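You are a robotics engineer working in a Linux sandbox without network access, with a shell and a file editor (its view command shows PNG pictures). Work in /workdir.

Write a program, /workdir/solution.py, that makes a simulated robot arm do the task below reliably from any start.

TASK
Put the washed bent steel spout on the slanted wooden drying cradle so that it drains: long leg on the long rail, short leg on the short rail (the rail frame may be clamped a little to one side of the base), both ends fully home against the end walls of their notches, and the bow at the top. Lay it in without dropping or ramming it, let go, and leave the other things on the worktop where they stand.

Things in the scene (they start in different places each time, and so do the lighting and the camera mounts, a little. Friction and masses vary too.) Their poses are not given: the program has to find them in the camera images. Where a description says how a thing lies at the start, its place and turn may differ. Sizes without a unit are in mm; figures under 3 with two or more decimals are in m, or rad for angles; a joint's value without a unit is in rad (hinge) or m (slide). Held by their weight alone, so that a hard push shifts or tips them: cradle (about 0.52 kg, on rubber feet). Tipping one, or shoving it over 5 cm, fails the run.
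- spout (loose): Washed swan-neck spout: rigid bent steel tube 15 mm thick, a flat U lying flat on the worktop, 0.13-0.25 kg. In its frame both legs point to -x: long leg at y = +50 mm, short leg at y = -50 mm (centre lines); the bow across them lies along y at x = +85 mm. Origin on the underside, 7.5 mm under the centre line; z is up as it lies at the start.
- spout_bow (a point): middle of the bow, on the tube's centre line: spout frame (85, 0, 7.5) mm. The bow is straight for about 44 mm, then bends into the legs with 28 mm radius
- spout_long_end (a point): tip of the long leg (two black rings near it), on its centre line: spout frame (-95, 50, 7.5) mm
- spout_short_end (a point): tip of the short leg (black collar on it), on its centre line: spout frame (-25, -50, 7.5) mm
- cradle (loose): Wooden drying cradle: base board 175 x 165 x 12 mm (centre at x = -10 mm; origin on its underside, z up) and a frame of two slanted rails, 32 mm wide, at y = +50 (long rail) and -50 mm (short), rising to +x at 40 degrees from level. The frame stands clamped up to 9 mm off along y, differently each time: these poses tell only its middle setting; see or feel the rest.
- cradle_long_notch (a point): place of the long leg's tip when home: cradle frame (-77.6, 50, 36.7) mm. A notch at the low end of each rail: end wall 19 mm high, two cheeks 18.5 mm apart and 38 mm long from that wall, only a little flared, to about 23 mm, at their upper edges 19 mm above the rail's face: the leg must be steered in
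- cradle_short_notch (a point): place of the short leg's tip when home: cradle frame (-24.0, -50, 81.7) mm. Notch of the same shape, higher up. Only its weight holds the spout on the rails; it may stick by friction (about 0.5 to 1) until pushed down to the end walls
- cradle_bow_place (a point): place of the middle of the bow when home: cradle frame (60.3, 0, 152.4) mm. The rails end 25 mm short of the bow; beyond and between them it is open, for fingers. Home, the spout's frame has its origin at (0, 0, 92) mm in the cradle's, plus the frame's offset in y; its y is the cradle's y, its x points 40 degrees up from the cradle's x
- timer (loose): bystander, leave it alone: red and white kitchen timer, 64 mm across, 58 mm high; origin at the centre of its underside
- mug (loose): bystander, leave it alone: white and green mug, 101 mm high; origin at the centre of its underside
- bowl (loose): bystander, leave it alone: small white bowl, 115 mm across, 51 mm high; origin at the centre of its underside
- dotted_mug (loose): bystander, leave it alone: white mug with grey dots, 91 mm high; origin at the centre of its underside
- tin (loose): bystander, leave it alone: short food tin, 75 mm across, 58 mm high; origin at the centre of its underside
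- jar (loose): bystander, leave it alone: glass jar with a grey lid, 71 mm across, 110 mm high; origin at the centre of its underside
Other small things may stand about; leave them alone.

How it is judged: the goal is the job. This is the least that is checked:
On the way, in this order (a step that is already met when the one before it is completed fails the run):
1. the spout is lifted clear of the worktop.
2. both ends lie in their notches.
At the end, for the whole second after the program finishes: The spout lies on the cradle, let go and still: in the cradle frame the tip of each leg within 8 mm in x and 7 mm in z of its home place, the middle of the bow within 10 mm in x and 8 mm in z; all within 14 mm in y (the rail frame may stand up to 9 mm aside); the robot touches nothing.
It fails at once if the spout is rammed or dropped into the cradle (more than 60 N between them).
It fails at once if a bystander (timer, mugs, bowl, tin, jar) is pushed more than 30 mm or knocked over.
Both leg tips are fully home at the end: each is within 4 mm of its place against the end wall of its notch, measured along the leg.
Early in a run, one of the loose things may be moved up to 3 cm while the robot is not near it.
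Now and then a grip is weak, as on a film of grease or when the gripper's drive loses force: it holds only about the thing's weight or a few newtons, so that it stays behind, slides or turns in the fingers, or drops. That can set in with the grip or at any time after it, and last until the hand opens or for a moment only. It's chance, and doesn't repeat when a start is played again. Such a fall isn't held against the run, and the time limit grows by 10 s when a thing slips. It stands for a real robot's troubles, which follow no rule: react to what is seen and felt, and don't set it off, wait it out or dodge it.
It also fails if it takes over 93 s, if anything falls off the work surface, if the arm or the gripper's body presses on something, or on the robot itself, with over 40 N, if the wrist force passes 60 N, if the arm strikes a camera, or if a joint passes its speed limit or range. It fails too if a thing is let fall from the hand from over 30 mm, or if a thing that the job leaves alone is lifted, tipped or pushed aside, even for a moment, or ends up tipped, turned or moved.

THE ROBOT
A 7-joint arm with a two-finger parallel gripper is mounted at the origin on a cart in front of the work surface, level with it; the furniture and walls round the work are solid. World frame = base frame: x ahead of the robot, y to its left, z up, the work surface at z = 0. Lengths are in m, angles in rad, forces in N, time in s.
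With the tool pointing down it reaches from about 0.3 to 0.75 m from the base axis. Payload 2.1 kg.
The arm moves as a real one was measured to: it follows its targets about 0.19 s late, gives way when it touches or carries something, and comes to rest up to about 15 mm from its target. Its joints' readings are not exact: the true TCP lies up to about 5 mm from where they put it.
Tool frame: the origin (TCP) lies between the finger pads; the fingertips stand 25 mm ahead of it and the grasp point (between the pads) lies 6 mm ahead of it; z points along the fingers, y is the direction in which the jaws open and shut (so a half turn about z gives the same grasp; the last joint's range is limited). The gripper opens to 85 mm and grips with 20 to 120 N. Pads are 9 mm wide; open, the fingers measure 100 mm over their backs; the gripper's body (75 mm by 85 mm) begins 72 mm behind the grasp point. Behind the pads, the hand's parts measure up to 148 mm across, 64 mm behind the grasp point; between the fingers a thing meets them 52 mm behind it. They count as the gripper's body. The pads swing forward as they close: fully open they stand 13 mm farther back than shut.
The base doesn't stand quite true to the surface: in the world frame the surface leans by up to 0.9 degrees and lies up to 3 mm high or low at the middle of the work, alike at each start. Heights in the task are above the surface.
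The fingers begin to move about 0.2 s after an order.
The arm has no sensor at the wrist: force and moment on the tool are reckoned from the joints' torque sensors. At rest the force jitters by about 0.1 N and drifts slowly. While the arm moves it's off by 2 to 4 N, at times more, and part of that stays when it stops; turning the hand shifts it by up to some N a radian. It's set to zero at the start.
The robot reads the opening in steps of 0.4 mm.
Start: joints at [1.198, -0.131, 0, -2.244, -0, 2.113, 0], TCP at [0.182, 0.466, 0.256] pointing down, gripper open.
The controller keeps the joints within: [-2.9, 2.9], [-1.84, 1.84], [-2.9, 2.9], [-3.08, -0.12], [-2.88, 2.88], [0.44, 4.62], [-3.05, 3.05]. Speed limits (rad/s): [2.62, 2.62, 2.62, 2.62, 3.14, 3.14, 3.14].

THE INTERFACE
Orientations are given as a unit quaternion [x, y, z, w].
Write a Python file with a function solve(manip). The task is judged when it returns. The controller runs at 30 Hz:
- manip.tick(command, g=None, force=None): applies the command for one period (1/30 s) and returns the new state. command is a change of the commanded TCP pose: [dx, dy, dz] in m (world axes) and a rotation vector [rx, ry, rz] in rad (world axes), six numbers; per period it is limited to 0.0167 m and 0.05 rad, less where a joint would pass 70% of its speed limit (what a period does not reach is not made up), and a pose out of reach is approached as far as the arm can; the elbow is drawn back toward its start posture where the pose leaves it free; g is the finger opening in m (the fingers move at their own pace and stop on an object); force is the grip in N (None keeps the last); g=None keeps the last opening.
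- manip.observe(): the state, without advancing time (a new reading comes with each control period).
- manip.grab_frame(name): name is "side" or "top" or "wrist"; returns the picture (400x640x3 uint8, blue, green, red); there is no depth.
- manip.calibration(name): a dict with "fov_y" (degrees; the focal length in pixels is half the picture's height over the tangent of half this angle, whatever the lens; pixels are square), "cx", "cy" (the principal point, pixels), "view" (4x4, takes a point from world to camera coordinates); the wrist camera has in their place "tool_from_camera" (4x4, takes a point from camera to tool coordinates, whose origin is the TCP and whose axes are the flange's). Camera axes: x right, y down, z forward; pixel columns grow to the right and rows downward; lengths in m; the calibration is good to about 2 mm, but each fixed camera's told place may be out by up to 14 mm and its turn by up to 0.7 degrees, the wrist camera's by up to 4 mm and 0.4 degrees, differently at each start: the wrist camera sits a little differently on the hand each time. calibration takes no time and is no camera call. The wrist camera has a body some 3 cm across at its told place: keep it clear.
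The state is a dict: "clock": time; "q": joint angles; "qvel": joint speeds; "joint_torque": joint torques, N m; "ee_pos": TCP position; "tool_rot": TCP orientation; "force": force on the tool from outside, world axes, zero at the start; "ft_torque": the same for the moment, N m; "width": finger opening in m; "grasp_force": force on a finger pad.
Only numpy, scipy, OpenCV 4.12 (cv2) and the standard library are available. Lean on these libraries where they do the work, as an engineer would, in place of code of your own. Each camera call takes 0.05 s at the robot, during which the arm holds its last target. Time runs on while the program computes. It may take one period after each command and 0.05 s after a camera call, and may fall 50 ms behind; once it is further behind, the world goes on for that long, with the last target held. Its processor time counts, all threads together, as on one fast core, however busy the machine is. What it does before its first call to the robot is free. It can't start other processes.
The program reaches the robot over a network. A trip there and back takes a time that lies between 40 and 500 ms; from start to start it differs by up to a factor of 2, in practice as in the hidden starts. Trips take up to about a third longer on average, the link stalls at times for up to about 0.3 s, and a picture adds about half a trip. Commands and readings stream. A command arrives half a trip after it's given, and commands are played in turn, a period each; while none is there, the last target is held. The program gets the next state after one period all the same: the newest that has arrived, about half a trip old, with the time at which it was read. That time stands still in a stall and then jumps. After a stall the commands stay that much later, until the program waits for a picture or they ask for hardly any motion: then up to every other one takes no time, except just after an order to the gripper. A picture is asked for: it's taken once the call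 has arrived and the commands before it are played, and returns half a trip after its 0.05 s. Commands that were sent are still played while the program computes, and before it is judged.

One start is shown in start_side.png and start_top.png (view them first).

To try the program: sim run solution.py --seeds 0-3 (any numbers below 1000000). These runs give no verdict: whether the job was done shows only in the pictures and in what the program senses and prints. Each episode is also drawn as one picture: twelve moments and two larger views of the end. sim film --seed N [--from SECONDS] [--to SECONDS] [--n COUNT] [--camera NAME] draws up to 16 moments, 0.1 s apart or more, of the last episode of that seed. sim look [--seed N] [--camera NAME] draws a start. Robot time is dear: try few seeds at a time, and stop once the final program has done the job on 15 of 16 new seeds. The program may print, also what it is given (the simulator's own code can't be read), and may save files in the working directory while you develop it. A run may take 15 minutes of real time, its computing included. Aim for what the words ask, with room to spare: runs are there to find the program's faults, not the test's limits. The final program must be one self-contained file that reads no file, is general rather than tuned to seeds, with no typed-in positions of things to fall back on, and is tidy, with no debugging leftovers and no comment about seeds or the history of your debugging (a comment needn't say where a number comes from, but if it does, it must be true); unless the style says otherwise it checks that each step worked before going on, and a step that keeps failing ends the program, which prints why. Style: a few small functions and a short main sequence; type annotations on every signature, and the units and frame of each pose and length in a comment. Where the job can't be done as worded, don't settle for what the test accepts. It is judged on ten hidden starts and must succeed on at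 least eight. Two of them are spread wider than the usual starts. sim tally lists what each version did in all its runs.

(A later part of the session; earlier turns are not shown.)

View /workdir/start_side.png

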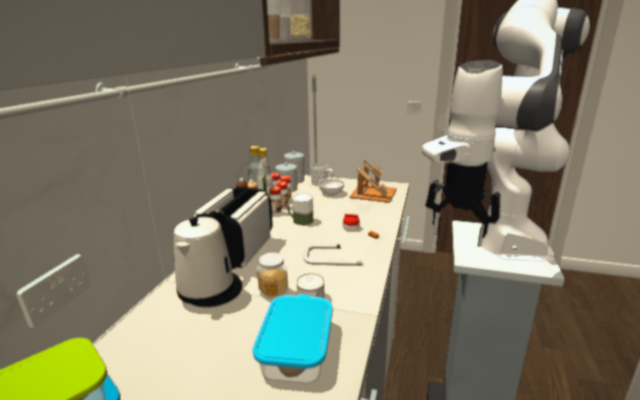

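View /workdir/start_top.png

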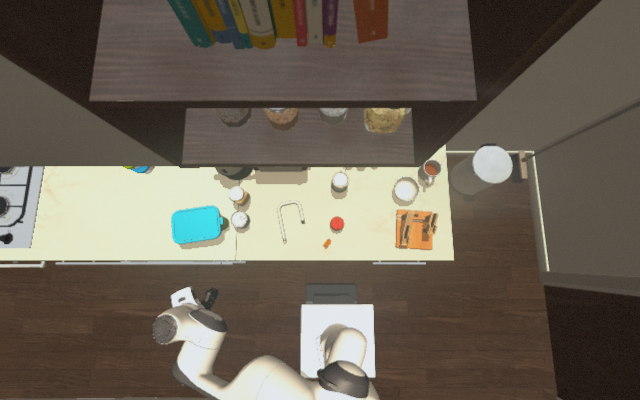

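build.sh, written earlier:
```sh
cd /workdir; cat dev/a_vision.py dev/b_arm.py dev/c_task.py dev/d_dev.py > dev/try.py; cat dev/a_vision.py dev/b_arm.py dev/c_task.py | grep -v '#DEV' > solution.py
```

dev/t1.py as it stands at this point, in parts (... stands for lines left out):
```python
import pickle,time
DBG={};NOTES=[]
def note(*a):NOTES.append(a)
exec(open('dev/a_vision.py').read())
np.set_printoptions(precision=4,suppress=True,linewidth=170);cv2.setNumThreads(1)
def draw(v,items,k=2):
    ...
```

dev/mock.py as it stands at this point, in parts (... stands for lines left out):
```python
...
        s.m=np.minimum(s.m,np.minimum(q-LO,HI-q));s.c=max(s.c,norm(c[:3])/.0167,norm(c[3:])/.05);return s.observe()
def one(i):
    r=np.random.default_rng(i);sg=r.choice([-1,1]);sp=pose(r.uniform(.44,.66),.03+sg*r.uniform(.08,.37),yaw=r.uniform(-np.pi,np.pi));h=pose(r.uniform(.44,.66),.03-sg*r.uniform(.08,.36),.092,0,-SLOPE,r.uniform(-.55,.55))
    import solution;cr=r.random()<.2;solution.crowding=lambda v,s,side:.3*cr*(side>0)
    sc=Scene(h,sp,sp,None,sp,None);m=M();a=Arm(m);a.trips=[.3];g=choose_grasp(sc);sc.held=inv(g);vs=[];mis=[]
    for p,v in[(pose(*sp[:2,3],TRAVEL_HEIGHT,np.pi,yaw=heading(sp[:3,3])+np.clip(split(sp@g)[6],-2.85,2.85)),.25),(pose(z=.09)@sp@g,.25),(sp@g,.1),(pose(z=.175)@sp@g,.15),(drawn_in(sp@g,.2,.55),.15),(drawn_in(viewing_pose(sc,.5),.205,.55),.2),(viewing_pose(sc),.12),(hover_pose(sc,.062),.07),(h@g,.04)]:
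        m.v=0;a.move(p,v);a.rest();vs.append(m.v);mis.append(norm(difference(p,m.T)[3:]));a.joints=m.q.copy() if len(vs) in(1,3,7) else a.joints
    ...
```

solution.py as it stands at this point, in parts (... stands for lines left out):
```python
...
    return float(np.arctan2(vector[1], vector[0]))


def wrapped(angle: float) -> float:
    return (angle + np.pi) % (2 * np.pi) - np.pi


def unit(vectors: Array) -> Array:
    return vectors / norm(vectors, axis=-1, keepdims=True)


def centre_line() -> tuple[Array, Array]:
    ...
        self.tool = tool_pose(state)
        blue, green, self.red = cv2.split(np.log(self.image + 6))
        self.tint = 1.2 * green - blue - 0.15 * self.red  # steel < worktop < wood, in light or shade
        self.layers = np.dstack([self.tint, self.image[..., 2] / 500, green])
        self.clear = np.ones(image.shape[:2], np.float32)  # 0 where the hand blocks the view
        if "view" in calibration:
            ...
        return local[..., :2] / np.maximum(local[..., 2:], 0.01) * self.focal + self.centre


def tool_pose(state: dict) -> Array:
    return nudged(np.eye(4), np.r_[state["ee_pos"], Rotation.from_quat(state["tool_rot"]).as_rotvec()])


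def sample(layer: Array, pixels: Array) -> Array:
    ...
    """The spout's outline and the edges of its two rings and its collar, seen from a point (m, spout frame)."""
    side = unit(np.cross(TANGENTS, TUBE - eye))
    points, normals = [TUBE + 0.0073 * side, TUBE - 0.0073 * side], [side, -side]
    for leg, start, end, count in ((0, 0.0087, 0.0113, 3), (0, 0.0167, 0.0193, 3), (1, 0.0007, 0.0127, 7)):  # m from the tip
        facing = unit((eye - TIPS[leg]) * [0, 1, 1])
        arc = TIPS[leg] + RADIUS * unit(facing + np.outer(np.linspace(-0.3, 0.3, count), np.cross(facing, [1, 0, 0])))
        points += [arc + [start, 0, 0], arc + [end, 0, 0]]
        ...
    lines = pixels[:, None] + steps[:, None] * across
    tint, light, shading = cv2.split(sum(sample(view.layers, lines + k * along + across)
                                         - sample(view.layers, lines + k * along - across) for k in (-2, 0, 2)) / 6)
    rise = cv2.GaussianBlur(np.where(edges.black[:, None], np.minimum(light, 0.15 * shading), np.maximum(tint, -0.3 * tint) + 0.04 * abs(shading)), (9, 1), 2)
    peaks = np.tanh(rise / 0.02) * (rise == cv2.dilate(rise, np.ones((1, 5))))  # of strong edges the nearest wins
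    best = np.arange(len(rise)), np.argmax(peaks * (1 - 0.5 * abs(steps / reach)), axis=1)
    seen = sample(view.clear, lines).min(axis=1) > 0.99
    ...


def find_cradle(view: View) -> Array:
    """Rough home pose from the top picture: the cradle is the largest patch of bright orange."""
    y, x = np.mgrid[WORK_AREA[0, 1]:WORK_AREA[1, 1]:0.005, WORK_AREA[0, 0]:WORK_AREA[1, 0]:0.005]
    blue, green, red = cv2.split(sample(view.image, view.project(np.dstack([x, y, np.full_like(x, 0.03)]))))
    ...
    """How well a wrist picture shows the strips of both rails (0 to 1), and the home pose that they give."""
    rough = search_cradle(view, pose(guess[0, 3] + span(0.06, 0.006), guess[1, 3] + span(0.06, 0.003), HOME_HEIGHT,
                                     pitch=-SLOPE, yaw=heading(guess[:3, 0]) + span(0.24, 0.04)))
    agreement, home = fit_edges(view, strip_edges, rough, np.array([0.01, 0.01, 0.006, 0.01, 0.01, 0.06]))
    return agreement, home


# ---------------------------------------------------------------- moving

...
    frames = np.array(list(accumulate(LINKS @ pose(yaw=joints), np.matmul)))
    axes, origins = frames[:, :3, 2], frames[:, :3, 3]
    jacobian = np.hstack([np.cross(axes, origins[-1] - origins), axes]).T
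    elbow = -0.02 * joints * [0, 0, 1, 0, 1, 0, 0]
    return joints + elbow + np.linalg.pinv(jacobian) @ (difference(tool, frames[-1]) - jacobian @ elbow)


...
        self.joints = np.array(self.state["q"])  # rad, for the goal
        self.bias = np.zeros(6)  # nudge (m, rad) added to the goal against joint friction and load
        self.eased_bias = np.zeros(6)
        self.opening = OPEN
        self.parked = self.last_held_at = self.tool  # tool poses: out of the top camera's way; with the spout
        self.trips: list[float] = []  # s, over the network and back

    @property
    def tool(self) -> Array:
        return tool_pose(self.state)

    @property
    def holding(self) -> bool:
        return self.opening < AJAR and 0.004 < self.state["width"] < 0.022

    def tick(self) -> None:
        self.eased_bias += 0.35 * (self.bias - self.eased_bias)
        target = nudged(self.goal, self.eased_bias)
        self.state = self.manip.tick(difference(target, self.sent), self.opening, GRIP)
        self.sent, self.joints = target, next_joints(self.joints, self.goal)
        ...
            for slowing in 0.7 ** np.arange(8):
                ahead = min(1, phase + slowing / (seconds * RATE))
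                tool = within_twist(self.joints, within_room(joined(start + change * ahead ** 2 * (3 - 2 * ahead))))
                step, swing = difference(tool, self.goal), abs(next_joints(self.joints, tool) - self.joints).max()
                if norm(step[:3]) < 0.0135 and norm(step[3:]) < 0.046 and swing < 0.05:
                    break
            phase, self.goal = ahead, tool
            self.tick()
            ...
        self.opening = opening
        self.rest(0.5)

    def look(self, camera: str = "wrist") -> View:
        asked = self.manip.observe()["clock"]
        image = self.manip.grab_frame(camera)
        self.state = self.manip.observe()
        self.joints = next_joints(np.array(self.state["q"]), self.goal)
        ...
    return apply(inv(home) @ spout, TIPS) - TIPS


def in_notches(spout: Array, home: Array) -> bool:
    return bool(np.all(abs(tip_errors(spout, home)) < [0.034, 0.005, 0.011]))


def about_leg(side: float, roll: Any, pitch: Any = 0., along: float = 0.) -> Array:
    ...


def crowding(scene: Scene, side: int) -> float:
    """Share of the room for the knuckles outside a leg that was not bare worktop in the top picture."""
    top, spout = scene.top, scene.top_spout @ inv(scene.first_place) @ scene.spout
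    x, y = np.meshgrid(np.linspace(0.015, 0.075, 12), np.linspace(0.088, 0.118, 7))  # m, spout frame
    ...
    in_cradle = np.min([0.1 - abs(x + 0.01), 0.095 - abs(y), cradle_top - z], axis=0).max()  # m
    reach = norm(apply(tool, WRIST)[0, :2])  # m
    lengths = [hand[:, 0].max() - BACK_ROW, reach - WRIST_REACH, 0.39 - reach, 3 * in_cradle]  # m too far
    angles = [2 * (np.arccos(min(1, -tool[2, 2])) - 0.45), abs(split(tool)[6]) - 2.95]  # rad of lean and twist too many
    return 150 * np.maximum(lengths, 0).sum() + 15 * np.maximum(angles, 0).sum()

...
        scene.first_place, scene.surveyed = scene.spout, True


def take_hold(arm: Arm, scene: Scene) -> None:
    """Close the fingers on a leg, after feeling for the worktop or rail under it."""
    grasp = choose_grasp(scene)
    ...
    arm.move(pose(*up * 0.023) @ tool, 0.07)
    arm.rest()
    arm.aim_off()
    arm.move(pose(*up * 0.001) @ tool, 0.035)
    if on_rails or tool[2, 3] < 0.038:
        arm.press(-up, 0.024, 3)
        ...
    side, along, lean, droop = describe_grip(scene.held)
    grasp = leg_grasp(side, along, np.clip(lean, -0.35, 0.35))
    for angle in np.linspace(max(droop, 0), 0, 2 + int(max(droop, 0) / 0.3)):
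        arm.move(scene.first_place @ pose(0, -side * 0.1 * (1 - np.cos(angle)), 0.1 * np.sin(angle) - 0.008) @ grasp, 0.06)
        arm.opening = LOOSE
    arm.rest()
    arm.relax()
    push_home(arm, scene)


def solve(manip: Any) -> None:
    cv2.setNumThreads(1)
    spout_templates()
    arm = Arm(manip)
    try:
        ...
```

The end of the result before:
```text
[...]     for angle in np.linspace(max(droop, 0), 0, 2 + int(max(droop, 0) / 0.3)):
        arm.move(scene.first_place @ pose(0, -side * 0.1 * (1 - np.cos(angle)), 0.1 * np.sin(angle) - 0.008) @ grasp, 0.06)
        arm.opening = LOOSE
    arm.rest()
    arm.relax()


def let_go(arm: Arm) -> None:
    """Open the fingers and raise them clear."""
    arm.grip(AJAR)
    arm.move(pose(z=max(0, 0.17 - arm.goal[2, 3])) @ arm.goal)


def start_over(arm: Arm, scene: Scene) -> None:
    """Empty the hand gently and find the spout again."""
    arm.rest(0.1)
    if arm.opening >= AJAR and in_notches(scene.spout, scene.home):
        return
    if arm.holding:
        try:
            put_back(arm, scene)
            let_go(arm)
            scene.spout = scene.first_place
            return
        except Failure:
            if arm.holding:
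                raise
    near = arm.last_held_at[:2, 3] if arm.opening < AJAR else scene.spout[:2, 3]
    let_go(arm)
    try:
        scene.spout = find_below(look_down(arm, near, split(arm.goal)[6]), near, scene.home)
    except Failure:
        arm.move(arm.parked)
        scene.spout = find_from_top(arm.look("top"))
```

```bash
cd /workdir; python3 - <<'E'
def edit(f,*pairs):
    s=open(f).read()
    for a,b in pairs:
        assert a in s,a
        s=s.replace(a,b)
    open(f,'w').write(s)
edit('dev/a_vision.py',
('''    for leg, start, end, count in ((0, 0.0087, 0.0113, 3), (0, 0.0167, 0.0193, 3), (1, 0.0007, 0.0127, 7)):  # m from the tip
''','''    bands = (0, 0.0087, 0.0113, 3), (0, 0.0167, 0.0193, 3), (1, 0.0007, 0.0127, 7)  # start, end in m from the tip
    for leg, start, end, count in bands:
'''),
('''    rise = cv2.GaussianBlur(np.where(edges.black[:, None], np.minimum(light, 0.15 * shading), np.maximum(tint, -0.3 * tint) + 0.04 * abs(shading)), (9, 1), 2)
''','''    from_black = np.minimum(light, 0.15 * shading)
    from_steel = np.maximum(tint, -0.3 * tint) + 0.04 * abs(shading)
    rise = cv2.GaussianBlur(np.where(edges.black[:, None], from_black, from_steel), (9, 1), 2)
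'''),
('/ 500, green])','/ 500, green])  # tint, light, shading'),
('''    agreement, home = fit_edges(view, strip_edges, rough, np.array([0.01, 0.01, 0.006, 0.01, 0.01, 0.06]))
    note('cradle',view,home,agreement) #DEV
    return agreement, home
''','''    return fit_edges(view, strip_edges, rough, np.array([0.01, 0.01, 0.006, 0.01, 0.01, 0.06]))
'''),
('def wrapped(angle: float) -> float:\n','def wrapped(angle: float) -> float:\n    """The same direction (rad), between -pi and pi."""\n'),
('def unit(vectors: Array) -> Array:\n','def unit(vectors: Array) -> Array:\n    """Vectors scaled to length 1."""\n'),
('def tool_pose(state: dict) -> Array:\n','def tool_pose(state: dict) -> Array:\n    """The pose of the tool in a state read from the robot."""\n'),
('the cradle is the largest patch of bright orange."""','the largest bright orange patch, its rails rising away from the robot."""'))
edit('dev/b_arm.py',
('''                step, swing = difference(tool, self.goal), abs(next_joints(self.joints, tool) - self.joints).max()
                if norm(step[:3]) < 0.0135 and norm(step[3:]) < 0.046 and swing < 0.05:
''','''                if self.within_a_period(tool):
'''),
('''    def move(''','''    def within_a_period(self, tool: Array) -> bool:
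        """Whether the step from the goal to this tool pose stays under the controller's speed limits."""
        step, swing = difference(tool, self.goal), abs(next_joints(self.joints, tool) - self.joints).max()
        return norm(step[:3]) < 0.0135 and norm(step[3:]) < 0.046 and swing < 0.05  # m, rad, rad

    def move('''),
('> 5.6:','> 5.8:  # not worth nearly a full turn'),
('''    def tool(self) -> Array:
''','''    def tool(self) -> Array:
        """The tool's pose as last read."""
'''),
('''    def holding(self) -> bool:
''','''    def holding(self) -> bool:
        """Whether the closed fingers are kept apart by the tube."""
'''),
('''    def tick(self) -> None:
''','''    def tick(self) -> None:
        """Command the biased goal for one period."""
'''),
('''"wrist") -> View:
''','''"wrist") -> View:
        """Take a picture; the time that it takes also tells the network's delay."""
'''),
('self.opening = OPEN\n','self.opening = OPEN  # m, as ordered\n'),
('# tool poses: out of the top camera\'s way; with the spout','# tool poses: clear of the top view; last with the spout'),
('0, 1, 0, 0]\n','0, 1, 0, 0]  # rad, the pull back towards the start posture\n'))
edit('dev/c_task.py',
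('''        arm.move(scene.first_place @ pose(0, -side * 0.1 * (1 - np.cos(angle)), 0.1 * np.sin(angle) - 0.008) @ grasp, 0.06)
''','''        swing = pose(0, -side * 0.1 * (1 - np.cos(angle)), 0.1 * np.sin(angle) - 0.008)  # m, lying spout's frame
        arm.move(scene.first_place @ swing @ grasp, 0.06)
'''),
('''home: Array) -> bool:
''','''home: Array) -> bool:
    """Whether both tips are between their cheeks, home or not."""
'''),
('[0.034, 0.005, 0.011]))','[0.034, 0.005, 0.011]))  # m, home frame'),
('''"""Share of the room for the knuckles outside a leg that was not bare worktop in the top picture."""''','''"""Share of the knuckles' room outside a leg that is not bare worktop in the top picture; colour counts double."""'''),
('# rad of lean and twist too many','# rad too much lean, twist'),
('''def solve(manip: Any) -> None:
''','''def solve(manip: Any) -> None:
    """Find the things, then try the job until it is seen to be done."""
'''))
s=open('dev/c_task.py').read()
a=s.index('def take_hold');b=s.index('    arm.move(pose(*up * 0.001)')
s=s[:a]+'''def approach(arm: Arm, scene: Scene, grasp: Array, up: Array) -> Array:
    """Come down a world direction to just over a grasp (spout frame), looking again; returns its tool pose."""
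    tool = scene.spout @ grasp
    say('spout',six(scene.spout),'grasp',six(grasp)) #DEV
    arm.opening = AJAR
    arm.move(pose(*up * np.clip(TRAVEL_HEIGHT - tool[2, 3], 0.04, 0.09)) @ tool)
    arm.move(pose(*up * 0.04) @ tool, 0.1)
    arm.rest()
    shifted = scene.spout @ pose(span(0.036, 0.003), span(0.036, 0.003), yaw=span(0.12, 0.04))
    scene.spout = fit_spout(arm.look(), scene.spout, shifted, tilt=0.008)
    tool[:3, 3] = (scene.spout @ grasp)[:3, 3]
    arm.aim_off()
    arm.move(pose(*up * 0.023) @ tool, 0.07)
    arm.rest()
    arm.aim_off()
    return tool


def take_hold(arm: Arm, scene: Scene) -> None:
    """Close the fingers on a leg, after feeling for the worktop or rail under it."""
    grasp, on_rails = choose_grasp(scene), in_notches(scene.spout, scene.home)
    up = scene.home[:3, 2] if on_rails else np.array([0, 0, 1])
    tool = approach(arm, scene, grasp, up)
'''+s[b:]
open('dev/c_task.py','w').write(s)
E
sh dev/build.sh; awk 'length>120{print FILENAME":"NR": "length}' solution.py; grep -n -e 'say(' -e 'note(' -e DBG -e LOG -e PICS solution.py; sed -i 's/lambda v,s,side/lambda s,side/; s/Scene(h,sp,sp,None,sp,None)/Scene(h,sp,None,sp,sp,None)/' dev/mock.py; OMP_NUM_THREADS=1 python3 dev/mock.py; sim run solution.py --seeds 100-105
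```

```text
seed 100: ran (37.38 s, 0.55 s of it while the program computed)
  peaks (forces smoothed over 0.04 s; joint_speed as a share of its limit): {'wrist_N': 9.08, 'joint_speed': 0.26}
  printed:
    tips from home (mm along, across, above the rails): [[-0.6, 2.1, 2.6], [-0.7, 2.0, 1.5]]
    done: the spout lies home on the cradle
seed 101: ran (35.56 s, 0.38 s of it while the program computed)
  peaks (forces smoothed over 0.04 s; joint_speed as a share of its limit): {'wrist_N': 19.97, 'joint_speed': 0.39}
  printed:
    tips from home (mm along, across, above the rails): [[0.3, -0.5, 2.7], [0.2, -0.6, 2.4]]
    done: the spout lies home on the cradle
seed 102: ran (36.25 s, 0.38 s of it while the program computed)
  peaks (forces smoothed over 0.04 s; joint_speed as a share of its limit): {'wrist_N': 9.87, 'joint_speed': 0.28}
  printed:
    tips from home (mm along, across, above the rails): [[-0.1, 2.1, 3.2], [-0.2, 2.1, 1.2]]
    done: the spout lies home on the cradle
seed 103: ran (34.34 s, 0.41 s of it while the program computed)
  peaks (forces smoothed over 0.04 s; joint_speed as a share of its limit): {'wrist_N': 7.96, 'joint_speed': 0.35}
  printed:
    tips from home (mm along, across, above the rails): [[0.9, -0.0, 3.1], [0.4, -0.3, 1.4]]
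    done: the spout lies home on the cradle
seed 104: ran (34.13 s, 0.49 s of it while the program computed)
  peaks (forces smoothed over 0.04 s; joint_speed as a share of its limit): {'wrist_N': 8.89, 'joint_speed': 0.25}
  printed:
    tips from home (mm along, across, above the rails): [[-0.5, 1.6, 2.5], [-0.6, 1.6, 1.5]]
    done: the spout lies home on the cradle
seed 105: ran (39.72 s, 0.71 s of it while the program computed)
  peaks (forces smoothed over 0.04 s; joint_speed as a share of its limit): {'wrist_N': 9.62, 'joint_speed': 0.31}
  printed:
    tips from home (mm along, across, above the rails): [[-0.1, 1.6, 3.5], [-0.4, 1.4, 1.9]]
    done: the spout lies home on the cradle
seed 100 drawn, picture: /workdir/pics/film_27_100.png
seed 101 drawn, picture: /workdir/pics/film_27_101.png
seed 102 drawn, picture: /workdir/pics/film_27_102.png
seed 103 drawn, picture: /workdir/pics/film_27_103.png
seed 104 drawn, picture: /workdir/pics/film_27_104.png
seed 105 drawn, picture: /workdir/pics/film_27_105.png
6 run
multiprocessing.pool.RemoteTraceback: 
"""
Traceback (most recent call last):
  File "/workdir/dev/mock.py", line 17, in one
    m.v=0;a.move(p,v);a.rest();vs.append(m.v);mis.append(norm(difference(p,m.T)[3:]));a.joints=m.q.copy() if len(vs) in(1,3,7) else a.joints
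          ~~~~~~^^^^^
  File "/workdir/solution.py", line 419, in move
    carrying, pad_force = self.holding, self.state["grasp_force"]
                                        ~~~~~~~~~~^^^^^^^^^^^^^^^
KeyError: 'grasp_force'
"""

The above exception was the direct cause of the following exception:

Traceback (most recent call last):
  File "/workdir/dev/mock.py", line 21, in <module>
    if __name__=='__main__':print(np.unique(Pool(4).map(one,range(400)),return_counts=True))
                                            ~~~~~~~~~~~^^^^^^^^^^^^^^^^
KeyError: 'grasp_force'
```

View /workdir/pics/film_27_101.png

```bash
cd /workdir && cat solution.py; sim tally | tail -20
```

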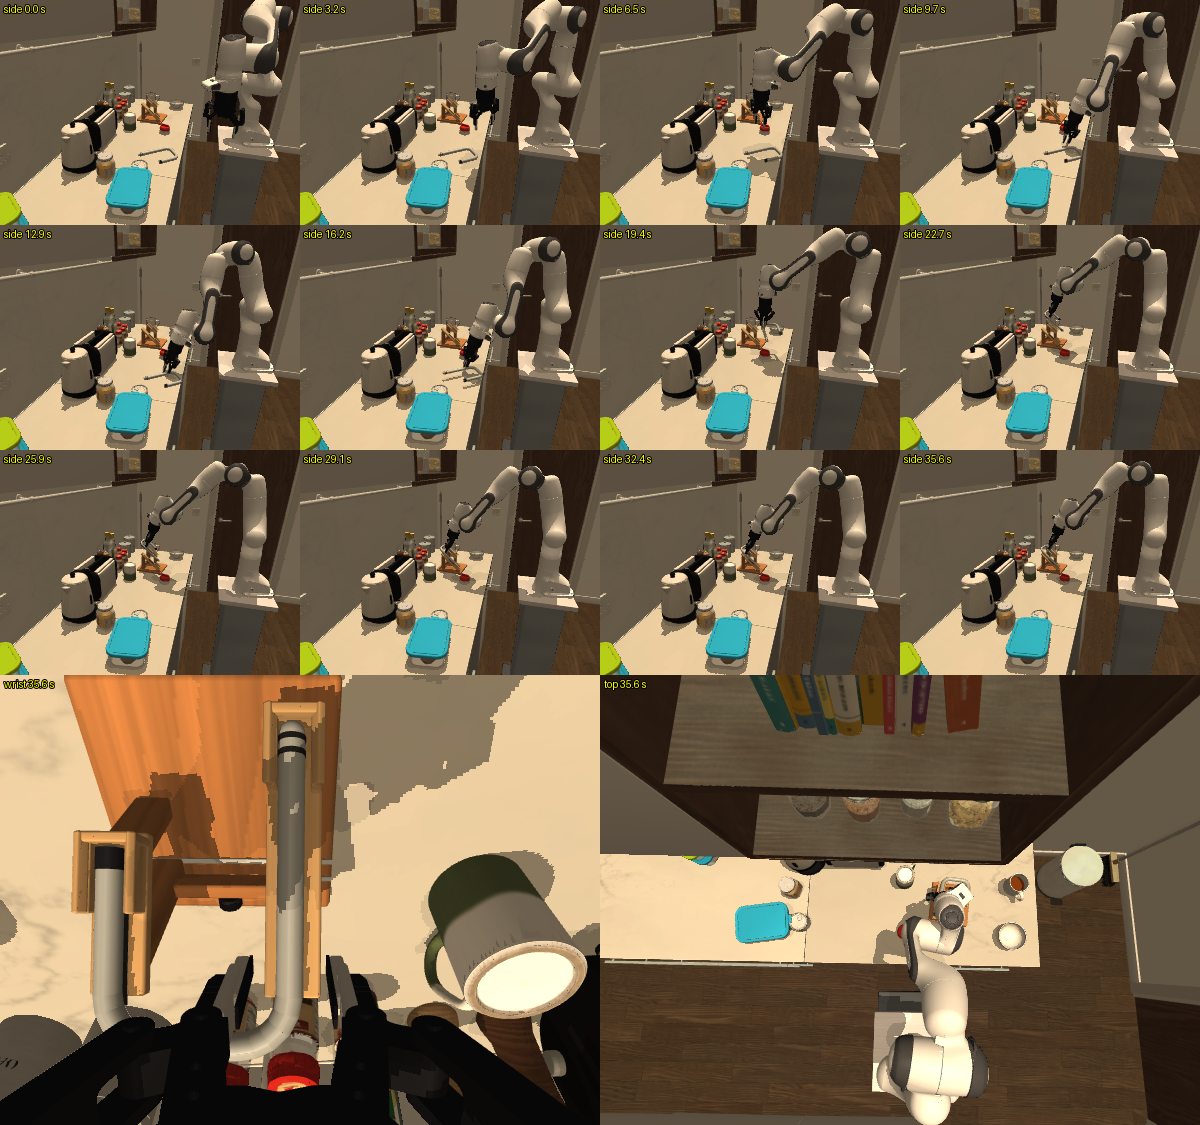

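```text
"""Lay the bent steel spout in its slanted drying cradle.

The hand takes the spout by a leg, leaning towards the bow, so that the wrist camera sees both tips.
It measures the spout against the rails in one picture, lowers it into the notches and pushes it home.

Lengths are in m, angles in rad, forces in N, times in s. A pose is a 4x4 matrix that takes points
from a thing's frame to the world, unless a comment names another frame. The "home" frame is where
the spout's frame lies when it is fully home: x up the rails, z out of their faces.
"""
from dataclasses import dataclass
from functools import cache
from itertools import accumulate
from operator import itemgetter
from typing import Any, Callable, NamedTuple, Sequence

import cv2
import numpy as np
from numpy.linalg import inv, norm
from scipy.optimize import least_squares
from scipy.spatial.transform import Rotation

Array = np.ndarray

RADIUS = 0.0075  # m, of the tube
TIPS = np.array([[-0.095, 0.05, RADIUS], [-0.025, -0.05, RADIUS]])  # m, spout frame: long, short
SLOPE = np.radians(40)  # rad, of the rails
HOME_HEIGHT = 0.092  # m, of the home frame's origin in the cradle frame
WORK_AREA = np.array([[0.28, -0.58], [0.80, 0.66]])  # m, world x and y: corners of the area searched
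STEEL_CONTRAST = 0.04  # by which the worktop's tint exceeds the steel's, at least
CELL = 0.004  # m per cell of a plan view


class Edges(NamedTuple):
    """Points on the edges that a thing shows in a picture."""
    points: Array  # m, the thing's frame
    normals: Array  # outward unit vectors, the thing's frame
    black: Array  # True at the edge of a black patch, False at an edge of bare steel


class Failure(Exception):
    """A step did not work; the message says why."""


# ---------------------------------------------------------------- geometry

def pose(x: Any = 0., y: Any = 0., z: Any = 0., roll: Any = 0., pitch: Any = 0., yaw: Any = 0.) -> Array:
    """A pose from m and rad; given lists of values, a stack of poses with all their combinations."""
    grid = np.stack(np.meshgrid(x, y, z, roll, pitch, yaw), axis=-1).reshape(-1, 6)
    poses = np.tile(np.eye(4), (len(grid), 1, 1))
    poses[:, :3, :3] = Rotation.from_euler("xyz", grid[:, 3:]).as_matrix()
    poses[:, :3, 3] = grid[:, :3]
    return poses.squeeze()


def span(reach: float, step: float) -> Array:
    """Values from -reach to reach."""
    return np.arange(-round(reach / step), round(reach / step) + 1) * step


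def apply(poses: Array, points: Array) -> Array:
    """Points (m) taken through one pose or a stack of them."""
    return points @ np.swapaxes(poses[..., :3, :3], -1, -2) + poses[..., None, :3, 3]


def nudged(start: Array, change: Array) -> Array:
    """A pose after a shift (m) and a turn about its origin (rotation vector, rad), in world axes."""
    result = np.eye(4)
    result[:3, :3] = Rotation.from_rotvec(change[3:]).as_matrix() @ start[:3, :3]
    result[:3, 3] = start[:3, 3] + change[:3]
    return result


def difference(end: Array, start: Array) -> Array:
    """The change that nudges start to end."""
    turn = Rotation.from_matrix(end[:3, :3] @ start[:3, :3].T).as_rotvec()
    return np.r_[end[:3, 3] - start[:3, 3], turn]


def heading(vector: Array) -> float:
    """Direction (rad) of a vector seen from above."""
    return float(np.arctan2(vector[1], vector[0]))


def wrapped(angle: float) -> float:
    """The same direction (rad), between -pi and pi."""
    return (angle + np.pi) % (2 * np.pi) - np.pi


def unit(vectors: Array) -> Array:
    """Vectors scaled to length 1."""
    return vectors / norm(vectors, axis=-1, keepdims=True)


def centre_line() -> tuple[Array, Array]:
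    """Points (m, spout frame) and tangents along the bare steel, from the long tip to the short."""
    bend = np.linspace(0, np.pi / 2, 10)
    line = np.vstack([np.linspace([-0.074, 0.05], [0.052, 0.05], 28),
                      np.c_[0.057 + 0.028 * np.sin(bend), 0.022 + 0.028 * np.cos(bend)],
                      np.linspace([0.085, 0.017], [0.085, -0.017], 8),
                      np.c_[0.057 + 0.028 * np.cos(bend), -0.022 - 0.028 * np.sin(bend)],
                      np.linspace([0.052, -0.05], [-0.010, -0.05], 18)])
    line = np.c_[line, np.full(len(line), RADIUS)]
    return line, unit(np.gradient(line, axis=0))


TUBE, TANGENTS = centre_line()


# ---------------------------------------------------------------- seeing

class View:
    """A picture and the camera that took it."""

    def __init__(self, image: Array, calibration: dict, state: dict) -> None:
        self.image = cv2.GaussianBlur(image.astype(np.float32), (0, 0), 0.7)
        self.focal = len(image) / 2 / np.tan(np.radians(calibration["fov_y"]) / 2)  # pixels
        self.centre = np.array([calibration["cx"], calibration["cy"]])  # pixels
        self.tool = tool_pose(state)
        blue, green, self.red = cv2.split(np.log(self.image + 6))
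        self.tint = 1.2 * green - blue - 0.15 * self.red  # steel < worktop < wood, in light or shade
        self.layers = np.dstack([self.tint, self.image[..., 2] / 500, green])  # tint, light, shading
        self.clear = np.ones(image.shape[:2], np.float32)  # 0 where the hand blocks the view
        if "view" in calibration:
            self.camera = inv(calibration["view"])
        else:
            self.camera = self.tool @ calibration["tool_from_camera"]
            row, column = np.ogrid[:image.shape[0], :image.shape[1]]
            past_pad = abs(column - self.project(self.tool[None, :3, 3])[0, 0]) - 1100 * state["width"]  # pixels
            self.clear[row > np.interp(past_pad, [-15, -14, 45, 75, 120, 270], [358, 244, 244, 286, 297, 384])] = 0

    def project(self, points: Array) -> Array:
        """Pixels of world points (m)."""
        local = apply(inv(self.camera), points)
        return local[..., :2] / np.maximum(local[..., 2:], 0.01) * self.focal + self.centre


def tool_pose(state: dict) -> Array:
    """The pose of the tool in a state read from the robot."""
    return nudged(np.eye(4), np.r_[state["ee_pos"], Rotation.from_quat(state["tool_rot"]).as_rotvec()])


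def sample(layer: Array, pixels: Array) -> Array:
    """A picture's values at a 2-D array of pixels; 0 outside it."""
    return cv2.remap(layer, pixels.astype(np.float32), None, cv2.INTER_LINEAR)


def tube_edges(eye: Array) -> Edges:
    """The spout's outline and the edges of its two rings and its collar, seen from a point (m, spout frame)."""
    side = unit(np.cross(TANGENTS, TUBE - eye))
    points, normals = [TUBE + 0.0073 * side, TUBE - 0.0073 * side], [side, -side]
    bands = (0, 0.0087, 0.0113, 3), (0, 0.0167, 0.0193, 3), (1, 0.0007, 0.0127, 7)  # start, end in m from the tip
    for leg, start, end, count in bands:
        facing = unit((eye - TIPS[leg]) * [0, 1, 1])
        arc = TIPS[leg] + RADIUS * unit(facing + np.outer(np.linspace(-0.3, 0.3, count), np.cross(facing, [1, 0, 0])))
        points += [arc + [start, 0, 0], arc + [end, 0, 0]]
        normals += count * [[-1, 0, 0]] + count * [[1, 0, 0]]
    points = np.vstack(points)
    return Edges(points, np.vstack(normals), np.arange(len(points)) >= 2 * len(TUBE))


def strip_edges(_eye: Array) -> Edges:
    """Outline, in the home frame, of the 69 x 11 mm black strip on each rail, as far as no cheek hides it."""
    points, normals = [], []
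    for x, y, _ in TIPS:
        for sign in (-1, 1):
            points += [[x + along, y + sign * 0.0056, 0.0005] for along in np.linspace(0.046, 0.082, 10)]
            points += [[x + 0.055 + sign * 0.0345, y + across, 0.0005] for across in span(0.002, 0.002)]
            normals += 10 * [[0, sign, 0]] + 3 * [[sign, 0, 0]]
    return Edges(np.array(points), np.array(normals), np.full(len(points), True))


def match_edges(view: View, placed: Array, edges: Edges, reach: float) -> tuple[Array, Array, Array, Array]:
    """Look for each edge point of a placed thing within `reach` pixels along its normal.

    Returns per point the pixel found, the normal in the picture, and whether it is in sight and distinct."""
    pixels = view.project(apply(placed, edges.points))
    across = unit(view.project(apply(placed, edges.points + 0.001 * edges.normals)) - pixels)[:, None]
    steps, along = span(reach, 0.25), across[..., ::-1] * [1, -1]
    lines = pixels[:, None] + steps[:, None] * across
    tint, light, shading = cv2.split(sum(sample(view.layers, lines + k * along + across)
                                         - sample(view.layers, lines + k * along - across) for k in (-2, 0, 2)) / 6)
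    from_black = np.minimum(light, 0.15 * shading)
    from_steel = np.maximum(tint, -0.3 * tint) + 0.04 * abs(shading)
    rise = cv2.GaussianBlur(np.where(edges.black[:, None], from_black, from_steel), (9, 1), 2)
    peaks = np.tanh(rise / 0.02) * (rise == cv2.dilate(rise, np.ones((1, 5))))  # of strong edges the nearest wins
    best = np.arange(len(rise)), np.argmax(peaks * (1 - 0.5 * abs(steps / reach)), axis=1)
    seen = sample(view.clear, lines).min(axis=1) > 0.99
    return lines[best], across[:, 0], seen, seen & (rise[best] > 0.008)


def fit_edges(view: View, outline: Callable[[Array], Edges], guess: Array, doubt: Array,
              reaches: Sequence[float] = (10, 6, 4, 3)) -> tuple[float, Array]:
    """Refine a pose on a thing's edges; returns first how well all its parts agree with the picture (0 to 1).

    doubt is how far the guess may be out, in world axes: three lengths (m), three angles (rad).
    reaches says how far (pixels) to look for the edges in each round."""
    def gaps(change: Array) -> Array:
        return np.sum((view.project(apply(nudged(guess, change * doubt), edges.points)) - found) * across, axis=1)

    def misfit(change: Array) -> Array:
        return np.r_[np.arctan(gaps(change) * 3 / reach) * reach / 3 * distinct, change]

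    best = np.zeros(6)
    for reach in reaches:
        placed = nudged(guess, best * doubt)
        edges = outline((inv(placed) @ view.camera)[:3, 3])
        found, across, seen, distinct = match_edges(view, placed, edges, reach)
        best = least_squares(misfit, best, ftol=1e-3, max_nfev=8).x
    agree = distinct & (abs(gaps(best)) < 1.8)
    long_side = edges.points[:, 1] > 0
    parts = [long_side, ~long_side, edges.black]
    parts += [marks for marks in (edges.black & long_side, edges.black & ~long_side) if seen[marks].any()]
    shares = [agree[part].sum() / max(seen[part].sum(), part.sum() / 5) for part in parts]
    return (min(shares) + np.mean(shares)) / 2, nudged(guess, best * doubt)


@cache
def spout_templates() -> list[tuple[Array, Array]]:
    """Plan-view templates of the spout, on either face and every 5 degrees, each with its pose in the plan."""
    templates = []
    for turned in pose(roll=[0, np.pi], yaw=np.radians(np.arange(0, 360, 5))) @ pose(z=-RADIUS):
        line = np.round((apply(turned, TUBE)[:, :2] / CELL + 32) * 16).astype(np.int32)
        core, band = (cv2.polylines(np.zeros((65, 65), np.float32), [line], False, 1, width, shift=4)
                      for width in (2, 10))
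        templates.append((core / core.sum() - (band - core) / (band - core).sum(), turned))
    return templates


def search_plane(view: View, plane: Array, extent: Sequence[float],
                 templates: list[tuple[Array, Array]]) -> tuple[float, Array]:
    """Score and pose of the best match for a spout in a frame's x-y plane, within extent (m) of its origin."""
    x, y = np.meshgrid(span(extent[0], CELL), span(extent[1], CELL))
    pixels = view.project(apply(plane, np.dstack([x, y, 0 * x])))
    plan, seen = sample(view.tint, pixels), sample(view.clear, pixels) > 0.99
    if not seen.any():
        return 0.0, plane
    plan = np.where(seen, np.minimum(plan, np.median(plan[seen]) + STEEL_CONTRAST), -1)
    ridges = cv2.morphologyEx(plan, cv2.MORPH_BLACKHAT, cv2.getStructuringElement(cv2.MORPH_ELLIPSE, (7, 7)))
    ridges = np.pad(np.minimum(ridges / STEEL_CONTRAST, 1) * seen, 16)
    matches = []
    for template, turned in templates:
        _, score, _, (column, row) = cv2.minMaxLoc(cv2.matchTemplate(ridges, template, cv2.TM_CCORR))
        matches.append((score, (row + 16, column + 16), turned))
    score, cell, turned = max(matches, key=itemgetter(0))
    return score, plane @ pose(x[cell], y[cell]) @ turned


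def likeliest_spouts(view: View, poses: Array) -> Array:
    """The few of a stack of poses that best put black at the rings and collar, and steel along the tube."""
    probes = TIPS[[0, 0, 1, 1, 0, 1]] + np.outer([0.01, 0.018, 0.002, 0.01, 0.028, 0.02], [1, 0, 0])
    darkest = sample(cv2.erode(view.red, np.ones((7, 7))), view.project(apply(poses, probes + [0, 0, 0.004])))
    marks = (np.clip(darkest[:, [4, 4, 5, 5]] - darkest[:, :4], 0, 0.4) * (darkest[:, :4] > 0)).mean(axis=1)
    kept = np.argsort(-marks)[:600]
    points = apply(poses[kept], TUBE[::2])
    tangents = TANGENTS[::2] @ np.swapaxes(poses[kept, :3, :3], 1, 2)
    side = RADIUS * unit(np.cross(tangents, points - view.camera[:3, 3]))
    tints = np.array([sample(view.tint, view.project(points + k * side)) for k in (-1.4, 1.4, -0.6, 0.6)])
    contrast = np.clip((tints[:2] - tints[2:]) / STEEL_CONTRAST, 0, 1).mean(axis=0)
    seen = sample(view.clear, view.project(points))
    return poses[kept[np.argsort(-marks[kept] - (contrast * seen).sum(axis=1) / (seen.sum(axis=1) + 8))[:6]]]


def fit_spout(view: View, guess: Array, others: Array, tilt: float = 0.06, least: float = 0.6) -> Array:
    """The spout's pose in a wrist picture, refined from a guess or else from the likeliest of other poses.

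    Their tilt may be out by about `tilt` rad. The result must agree with the picture by at least `least`."""
    doubt = np.array([0.006, 0.006, 0.006, tilt, tilt, 0.06])  # m, rad
    fits = [fit_edges(view, tube_edges, guess, doubt, (4, 3, 3)), fit_edges(view, tube_edges, guess, doubt)]
    if max(fits, key=itemgetter(0))[0] < 0.8:
        fits += [fit_edges(view, tube_edges, other, doubt) for other in likeliest_spouts(view, others)]
        fits.append(fit_edges(view, tube_edges, max(fits, key=itemgetter(0))[1], doubt))
    agreement, spout = max(fits, key=itemgetter(0))
    if agreement < least:
        raise Failure("the spout is not seen where it was expected")
    return spout


def search_cradle(view: View, candidates: Array) -> Array:
    """Of a stack of home poses, the one that best puts wood on the rails and none on their strips."""
    strips = np.array([[x + along, y, 0] for x, y, _ in TIPS for along in np.linspace(0.028, 0.083, 8)])
    rails = np.vstack([strips + [0, 0.0105, 0], strips - [0, 0.0105, 0], TIPS + [0.012, 0, -RADIUS],
                       np.linspace([0.001, 0.05, 0], [0.053, 0.05, 0], 8)])
    woodiness = np.sqrt(np.maximum(view.image[..., 2] - 1.4 * view.image[..., 0], 0))
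    on_rails = sample(woodiness * view.clear, view.project(apply(candidates, rails))).mean(axis=1)
    on_strips = sample(view.red.max() - view.red, view.project(apply(candidates, strips))).mean(axis=1)
< truncated lines 286-555 >
...0, 15, 20]):
            grasp = about_leg(side, np.clip(roll, -0.25, 0.25) - roll) @ leg_grasp(side, along, lean)
            options.append((side_cost + 25 * (0.4 - lean) ** 2 + awkwardness(scene.spout @ grasp, scene.home), grasp))
    return min(options, key=itemgetter(0))[1]


def find_from_top(top: View) -> Array:
    """Rough pose of the spout lying flat on the worktop."""
    worktop = pose(*WORK_AREA.mean(axis=0), RADIUS)
    score, spout = search_plane(top, worktop, np.ptp(WORK_AREA, axis=0) / 2, spout_templates())
    if score < 0.35:
        raise Failure("no spout is seen on the worktop")
    return spout


def find_below(view: View, near: Array, home: Array) -> Array:
    """The spout's pose near a point (m, world x and y) in a wrist picture: flat, or else propped on something."""
    _, flat = search_plane(view, pose(*near, RADIUS), [0.2, 0.2], spout_templates())
    try:
        others = flat @ pose(span(0.004, 0.004), span(0.004, 0.004), yaw=span(0.04, 0.04))
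        return fit_spout(view, flat, others, tilt=0.006, least=0.72)
    except Failure:
        planes = [*pose(*near, [0.04, 0.1], span(0.6, 0.3), span(0.6, 0.3)), *home @ pose(z=[RADIUS, 0.02])]
        face_up = spout_templates()[:72:2]
        propped = [search_plane(view, plane, [0.14, 0.14], face_up)[1] for plane in planes]
        return fit_spout(view, flat, np.array([*propped, *home @ pose(np.linspace(0, 0.03, 7))]))


def look_down(arm: Arm, point: Array, twist: float) -> View:
    """A wrist picture from above a point (m, world x and y), with the open hand twisted (rad) from facing outward."""
    arm.opening = OPEN
    arm.move(pose(*point, TRAVEL_HEIGHT, np.pi, yaw=heading(point) + np.clip(twist, -2.85, 2.85)))
    arm.rest()
    return arm.look()


def survey(arm: Arm, scene: Scene) -> None:
    """Measure the lying spout from close above."""
    view = look_down(arm, scene.spout[:2, 3], split(scene.spout @ choose_grasp(scene))[6])
    agreement, spout = fit_edges(view, tube_edges, scene.spout, np.array([0.01, 0.01, 0.006, 0.006, 0.006, 0.06]))
    scene.spout = spout if agreement > 0.85 else find_below(view, scene.spout[:2, 3], scene.home)
    if not scene.surveyed:
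        scene.first_place, scene.surveyed = scene.spout, True


def approach(arm: Arm, scene: Scene, grasp: Array, up: Array) -> Array:
    """Come down a world direction to just over a grasp (spout frame), looking again; returns its tool pose."""
    tool = scene.spout @ grasp
    arm.opening = AJAR
    arm.move(pose(*up * np.clip(TRAVEL_HEIGHT - tool[2, 3], 0.04, 0.09)) @ tool)
    arm.move(pose(*up * 0.04) @ tool, 0.1)
    arm.rest()
    shifted = scene.spout @ pose(span(0.036, 0.003), span(0.036, 0.003), yaw=span(0.12, 0.04))
    scene.spout = fit_spout(arm.look(), scene.spout, shifted, tilt=0.008)
    tool[:3, 3] = (scene.spout @ grasp)[:3, 3]
    arm.aim_off()
    arm.move(pose(*up * 0.023) @ tool, 0.07)
    arm.rest()
    arm.aim_off()
    return tool


def take_hold(arm: Arm, scene: Scene) -> None:
    """Close the fingers on a leg, after feeling for the worktop or rail under it."""
    grasp, on_rails = choose_grasp(scene), in_notches(scene.spout, scene.home)
    up = scene.home[:3, 2] if on_rails else np.array([0, 0, 1])
    tool = approach(arm, scene, grasp, up)
    arm.move(pose(*up * 0.001) @ tool, 0.035)
    if on_rails or tool[2, 3] < 0.038:
        arm.press(-up, 0.024, 3)
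        arm.relax()
    else:
        arm.rest()
    if difference(arm.tool, tool)[:3] @ up > 0.008:
        raise Failure("the fingers do not get down beside the leg")
    arm.grip(SHUT)
    arm.last_held_at = arm.tool
    if not arm.holding:
        raise Failure("the fingers missed the spout")
    scene.held = inv(grasp)


def see_held(view: View, held: Array) -> Array:
    """The spout's pose in the tool frame, given where it was before it may have turned or slid."""
    side, along, _, droop = describe_grip(held)
    turns = about_leg(side, -side * droop) @ about_leg(side, side * np.arange(-0.3, 1.8, 0.06), span(0.8, 0.05), along)
    others = (turns[:, None] @ pose(span(0.024, 0.004))).reshape(-1, 4, 4)
    return inv(view.tool) @ fit_spout(view, view.tool @ held, view.tool @ held @ others)


def check_grip(arm: Arm, view: View, scene: Scene) -> None:
    """Measure the spout in the hand; it must still lie so that it can be laid in."""
    if not arm.holding:
        raise Failure("the spout slipped out of the hand")
    scene.held = see_held(view, scene.held)
    side, along, lean, droop = describe_grip(scene.held)
    if abs(droop) > 0.13 or not -0.05 < lean < 0.75 or along < (-0.02 if side > 0 else 0.024):
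        raise Failure("the spout lies askew in the fingers")


def carry_to(arm: Arm, scene: Scene, goal: Array, speed: float) -> None:
    """Move the loaded tool to a pose (speed in m/s); if the grip fades, stop and see what became of the spout."""
    while not arm.move(goal, speed, wary=True):
        arm.rest()
        check_grip(arm, arm.look(), scene)


def lift(arm: Arm, scene: Scene) -> None:
    """Raise the spout a little, see that it came along, then raise it over everything."""
    arm.move(pose(z=0.04) @ arm.goal, 0.08)
    arm.rest()
    check_grip(arm, arm.look(), scene)
    carry_to(arm, scene, pose(z=max(0, TRAVEL_HEIGHT - arm.goal[2, 3])) @ arm.goal, 0.15)


# ---------------------------------------------------------------- laying it in

def drawn_in(tool: Array, height: float, farthest: float) -> Array:
    """A tool pose shifted to a world z (m) and to a world x (m) of at most `farthest`."""
    return pose(min(0, farthest - tool[0, 3]), 0, height - tool[2, 3]) @ tool


def viewing_pose(scene: Scene, pitch: float = 0.) -> Array:
    """Tool pose that holds the spout above and beside the rails, its tips raised by pitch (rad)."""
    side, along, _, _ = describe_grip(scene.held)
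    return scene.home @ pose(0.04, -side * 0.05, 0.065) @ about_leg(side, 0., pitch, along) @ inv(scene.held)


def carry(arm: Arm, scene: Scene) -> None:
    """Bring the spout over the cradle, nearly level and clear of the back row while it turns."""
    carry_to(arm, scene, drawn_in(arm.goal, max(TRAVEL_HEIGHT, arm.goal[2, 3]), 0.55), 0.15)
    carry_to(arm, scene, drawn_in(viewing_pose(scene, 0.5), TRAVEL_HEIGHT + 0.005, 0.55), 0.2)


def measure_rails(arm: Arm, scene: Scene) -> None:
    """Measure rails and spout in one picture, so that the camera's own error cancels."""
    for _ in range(3):
        arm.move(viewing_pose(scene), 0.12)
        arm.rest(0.4)
        view = arm.look()
        agreement, home = fit_cradle(view, scene.home)
        check_grip(arm, view, scene)
        scene.home = home
        if agreement > 0.75 and abs((inv(home) @ view.tool)[1, 3]) < 0.02:
            return
    raise Failure("the rails are not seen clearly")


def hover_pose(scene: Scene, height: float) -> Array:
    """Tool pose on the line of descent, with the spout `height` m off the rails and short of the end walls."""
    return scene.home @ pose(0.006 + 0.6 * height, 0, height) @ inv(scene.held)


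def line_up(arm: Arm, scene: Scene) -> None:
    """Bring the tips just over their notches, along the line of descent so that joint friction stays alike."""
    arm.move(hover_pose(scene, 0.062), 0.07)
    arm.move(hover_pose(scene, 0.042), 0.06)
    arm.rest()
    arm.aim_off()
    arm.move(hover_pose(scene, 0.028), 0.05)
    for _ in range(4):
        arm.rest()
        arm.aim_off()
        if abs(tip_errors(arm.tool @ scene.held, scene.home)[:, 1]).max() < 0.0018:
            return


def lower(arm: Arm, scene: Scene) -> None:
    """See that the tips are over the notches, lower them between the cheeks, and see that they went in."""
    view = arm.look()
    errors = tip_errors(view.tool @ see_held(view, scene.held), scene.home)
    if abs(errors[:, 1]).max() > 0.007 or errors[:, 0].min() < 0.005:
        raise Failure("the tips are not over the notches")
    arm.move(hover_pose(scene, -0.002), 0.03)
    arm.rest()
    view = arm.look()
    spout = view.tool @ see_held(view, scene.held)
    if not in_notches(spout, scene.home):
        raise Failure("the legs did not go into the notches")


def lay_in(arm: Arm, scene: Scene) -> None:
    """Steer both legs into their notches, backing off for a second try if need be."""
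    for last_try in (False, True):
        measure_rails(arm, scene)
        line_up(arm, scene)
        try:
            return lower(arm, scene)
        except Failure as reason:
            if last_try or not arm.holding:
                raise
            print(f"{reason}; backing off")
            arm.move(hover_pose(scene, 0.062), 0.07)
            arm.rest()
            check_grip(arm, arm.look(), scene)


def push_home(arm: Arm, scene: Scene) -> None:
    """Slide the spout down against the end walls, let go, and see that it lies there."""
    down_rails = scene.home[:3, :3] @ unit(np.array([-1, 0, 0.1]))  # easing off the rails, against their friction
    arm.press(down_rails, 0.03, 6)
    if tip_errors(arm.tool @ scene.held, scene.home)[:, 0].max() > 0.002:
        arm.press(down_rails, 0.008, 3)
    arm.relax()
    arm.grip(AJAR)
    arm.move(pose(*scene.home[:3, :3] @ [0, 0, 0.05]) @ arm.goal, 0.08)
    arm.rest()
    scene.spout = scene.home  # where to look again if it is not seen now
    scene.spout = fit_spout(arm.look(), scene.home, scene.home @ pose(span(0.036, 0.002), span(0.008, 0.002)))
    errors = tip_errors(scene.spout, scene.home)
    print("tips from home (mm along, across, above the rails):", np.round(1000 * errors, 1).tolist())
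    if not in_notches(scene.spout, scene.home) or errors[:, 0].max() > 0.003:
        raise Failure("the tips are not fully home")


# ---------------------------------------------------------------- starting over

def put_back(arm: Arm, scene: Scene) -> None:
    """Lay the spout flat where it came from; a drooping leg lands first and the held one swings down about it."""
    side, along, lean, _ = describe_grip(scene.held)
    if norm(arm.tool[:2, 3] - scene.first_place[:2, 3]) > 0.1:
        above = scene.first_place @ pose(0, -side * 0.05, 0.17) @ leg_grasp(side, along, np.clip(lean, -0.35, 0.35))
        for waypoint in (drawn_in(arm.goal, 0.28, np.inf), drawn_in(arm.goal, 0.28, 0.46),
                         drawn_in(above, 0.28, 0.46), above):
            arm.move(waypoint, 0.2)
        arm.rest()
        try:
            scene.held = see_held(arm.look(), scene.held)
        except Failure:  # hanging straight down, one leg hides the other
            scene.held = inv(leg_grasp(side, along, lean)) @ about_leg(side, side * np.pi / 2)
    side, along, lean, droop = describe_grip(scene.held)
    grasp = leg_grasp(side, along, np.clip(lean, -0.35, 0.35))
    for angle in np.linspace(max(droop, 0), 0, 2 + int(max(droop, 0) / 0.3)):
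        swing = pose(0, -side * 0.1 * (1 - np.cos(angle)), 0.1 * np.sin(angle) - 0.008)  # m, lying spout's frame
        arm.move(scene.first_place @ swing @ grasp, 0.06)
        arm.opening = LOOSE
    arm.rest()
    arm.relax()


def let_go(arm: Arm) -> None:
    """Open the fingers and raise them clear."""
    arm.grip(AJAR)
    arm.move(pose(z=max(0, 0.17 - arm.goal[2, 3])) @ arm.goal)


def start_over(arm: Arm, scene: Scene) -> None:
    """Empty the hand gently and find the spout again."""
    arm.rest(0.1)
    if arm.opening >= AJAR and in_notches(scene.spout, scene.home):
        return
    if arm.holding:
        try:
            put_back(arm, scene)
            let_go(arm)
            scene.spout = scene.first_place
            return
        except Failure:
            if arm.holding:
                raise
    near = arm.last_held_at[:2, 3] if arm.opening < AJAR else scene.spout[:2, 3]
    let_go(arm)
    try:
        scene.spout = find_below(look_down(arm, near, split(arm.goal)[6]), near, scene.home)
    except Failure:
        arm.move(arm.parked)
        scene.spout = find_from_top(arm.look("top"))
    if scene.spout[2, 2] < 0:
        raise Failure("the spout has landed upside down, and turning it over is beyond this program")


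def attempt(arm: Arm, scene: Scene) -> None:
    """Do what is left of the job, from wherever the spout lies."""
    if in_notches(scene.spout, scene.home):
        take_hold(arm, scene)
    else:
        survey(arm, scene)
        take_hold(arm, scene)
        lift(arm, scene)
        carry(arm, scene)
        lay_in(arm, scene)
    push_home(arm, scene)


def solve(manip: Any) -> None:
    """Find the things, then try the job until it is seen to be done."""
    cv2.setNumThreads(1)
    spout_templates()
    arm = Arm(manip)
    try:
        top = arm.look("top")
        spout = find_from_top(top)
        scene = Scene(find_cradle(top), spout, top, top_spout=spout, first_place=spout, held=np.eye(4))
        for tries_left in reversed(range(6)):
            try:
                attempt(arm, scene)
                print("done: the spout lies home on the cradle")
                return
            except Failure as reason:
                if not tries_left:
                    raise
                print(f"at {arm.state['clock']:.0f} s {reason}; trying again")
                start_over(arm, scene)
    except Failure as reason:
        print(f"giving up: {reason}")
versions 1-3: 3 runs
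version 4, dev/try.py: 1 runs, on seeds 2; peak wrist force 10 N, highest fall 0 mm, largest shift of a thing to be left alone 0 mm
version 5, dev/try.py: 4 runs, on seeds 3-6; peak wrist force 18 N, highest fall 1 mm, largest shift of a thing to be left alone 0 mm
version 6, dev/try.py: 5 runs, on seeds 3,23-25,32; peak wrist force 12 N, highest fall 0 mm, largest shift of a thing to be left alone 0 mm
version 7, dev/try_inj.py: 1 runs, on seeds 8; peak wrist force 28 N, highest fall 16 mm, largest shift of a thing to be left alone 20 mm
version 8, dev/try_inj.py: 1 runs, on seeds 9; peak wrist force 19 N, highest fall 0 mm, largest shift of a thing to be left alone 0 mm
version 9, dev/try_flip.py: 1 runs, on seeds 12; peak wrist force 16 N, highest fall 17 mm, largest shift of a thing to be left alone 0 mm
version 10, dev/try_flip.py: 1 runs, on seeds 12; peak wrist force 14 N, highest fall 0 mm, largest shift of a thing to be left alone 69 mm
version 11, dev/try_flip.py: 1 runs, on seeds 12; peak wrist force 16 N, highest fall 0 mm, largest shift of a thing to be left alone 69 mm
version 12, dev/try_inj.py: 1 runs, on seeds 13; peak wrist force 9 N, highest fall 19 mm, largest shift of a thing to be left alone 0 mm
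version 13, dev/try_inj.py: 1 runs, on seeds 14; peak wrist force 10 N, highest fall 0 mm, largest shift of a thing to be left alone 0 mm
version 14, dev/try_inj.py: 1 runs, on seeds 15; peak wrist force 11 N, highest fall 3 mm, largest shift of a thing to be left alone 0 mm
version 15, solution.py as it stands: 6 runs, on seeds 100-105; peak wrist force 20 N, highest fall 0 mm, largest shift of a thing to be left alone 0 mm
```

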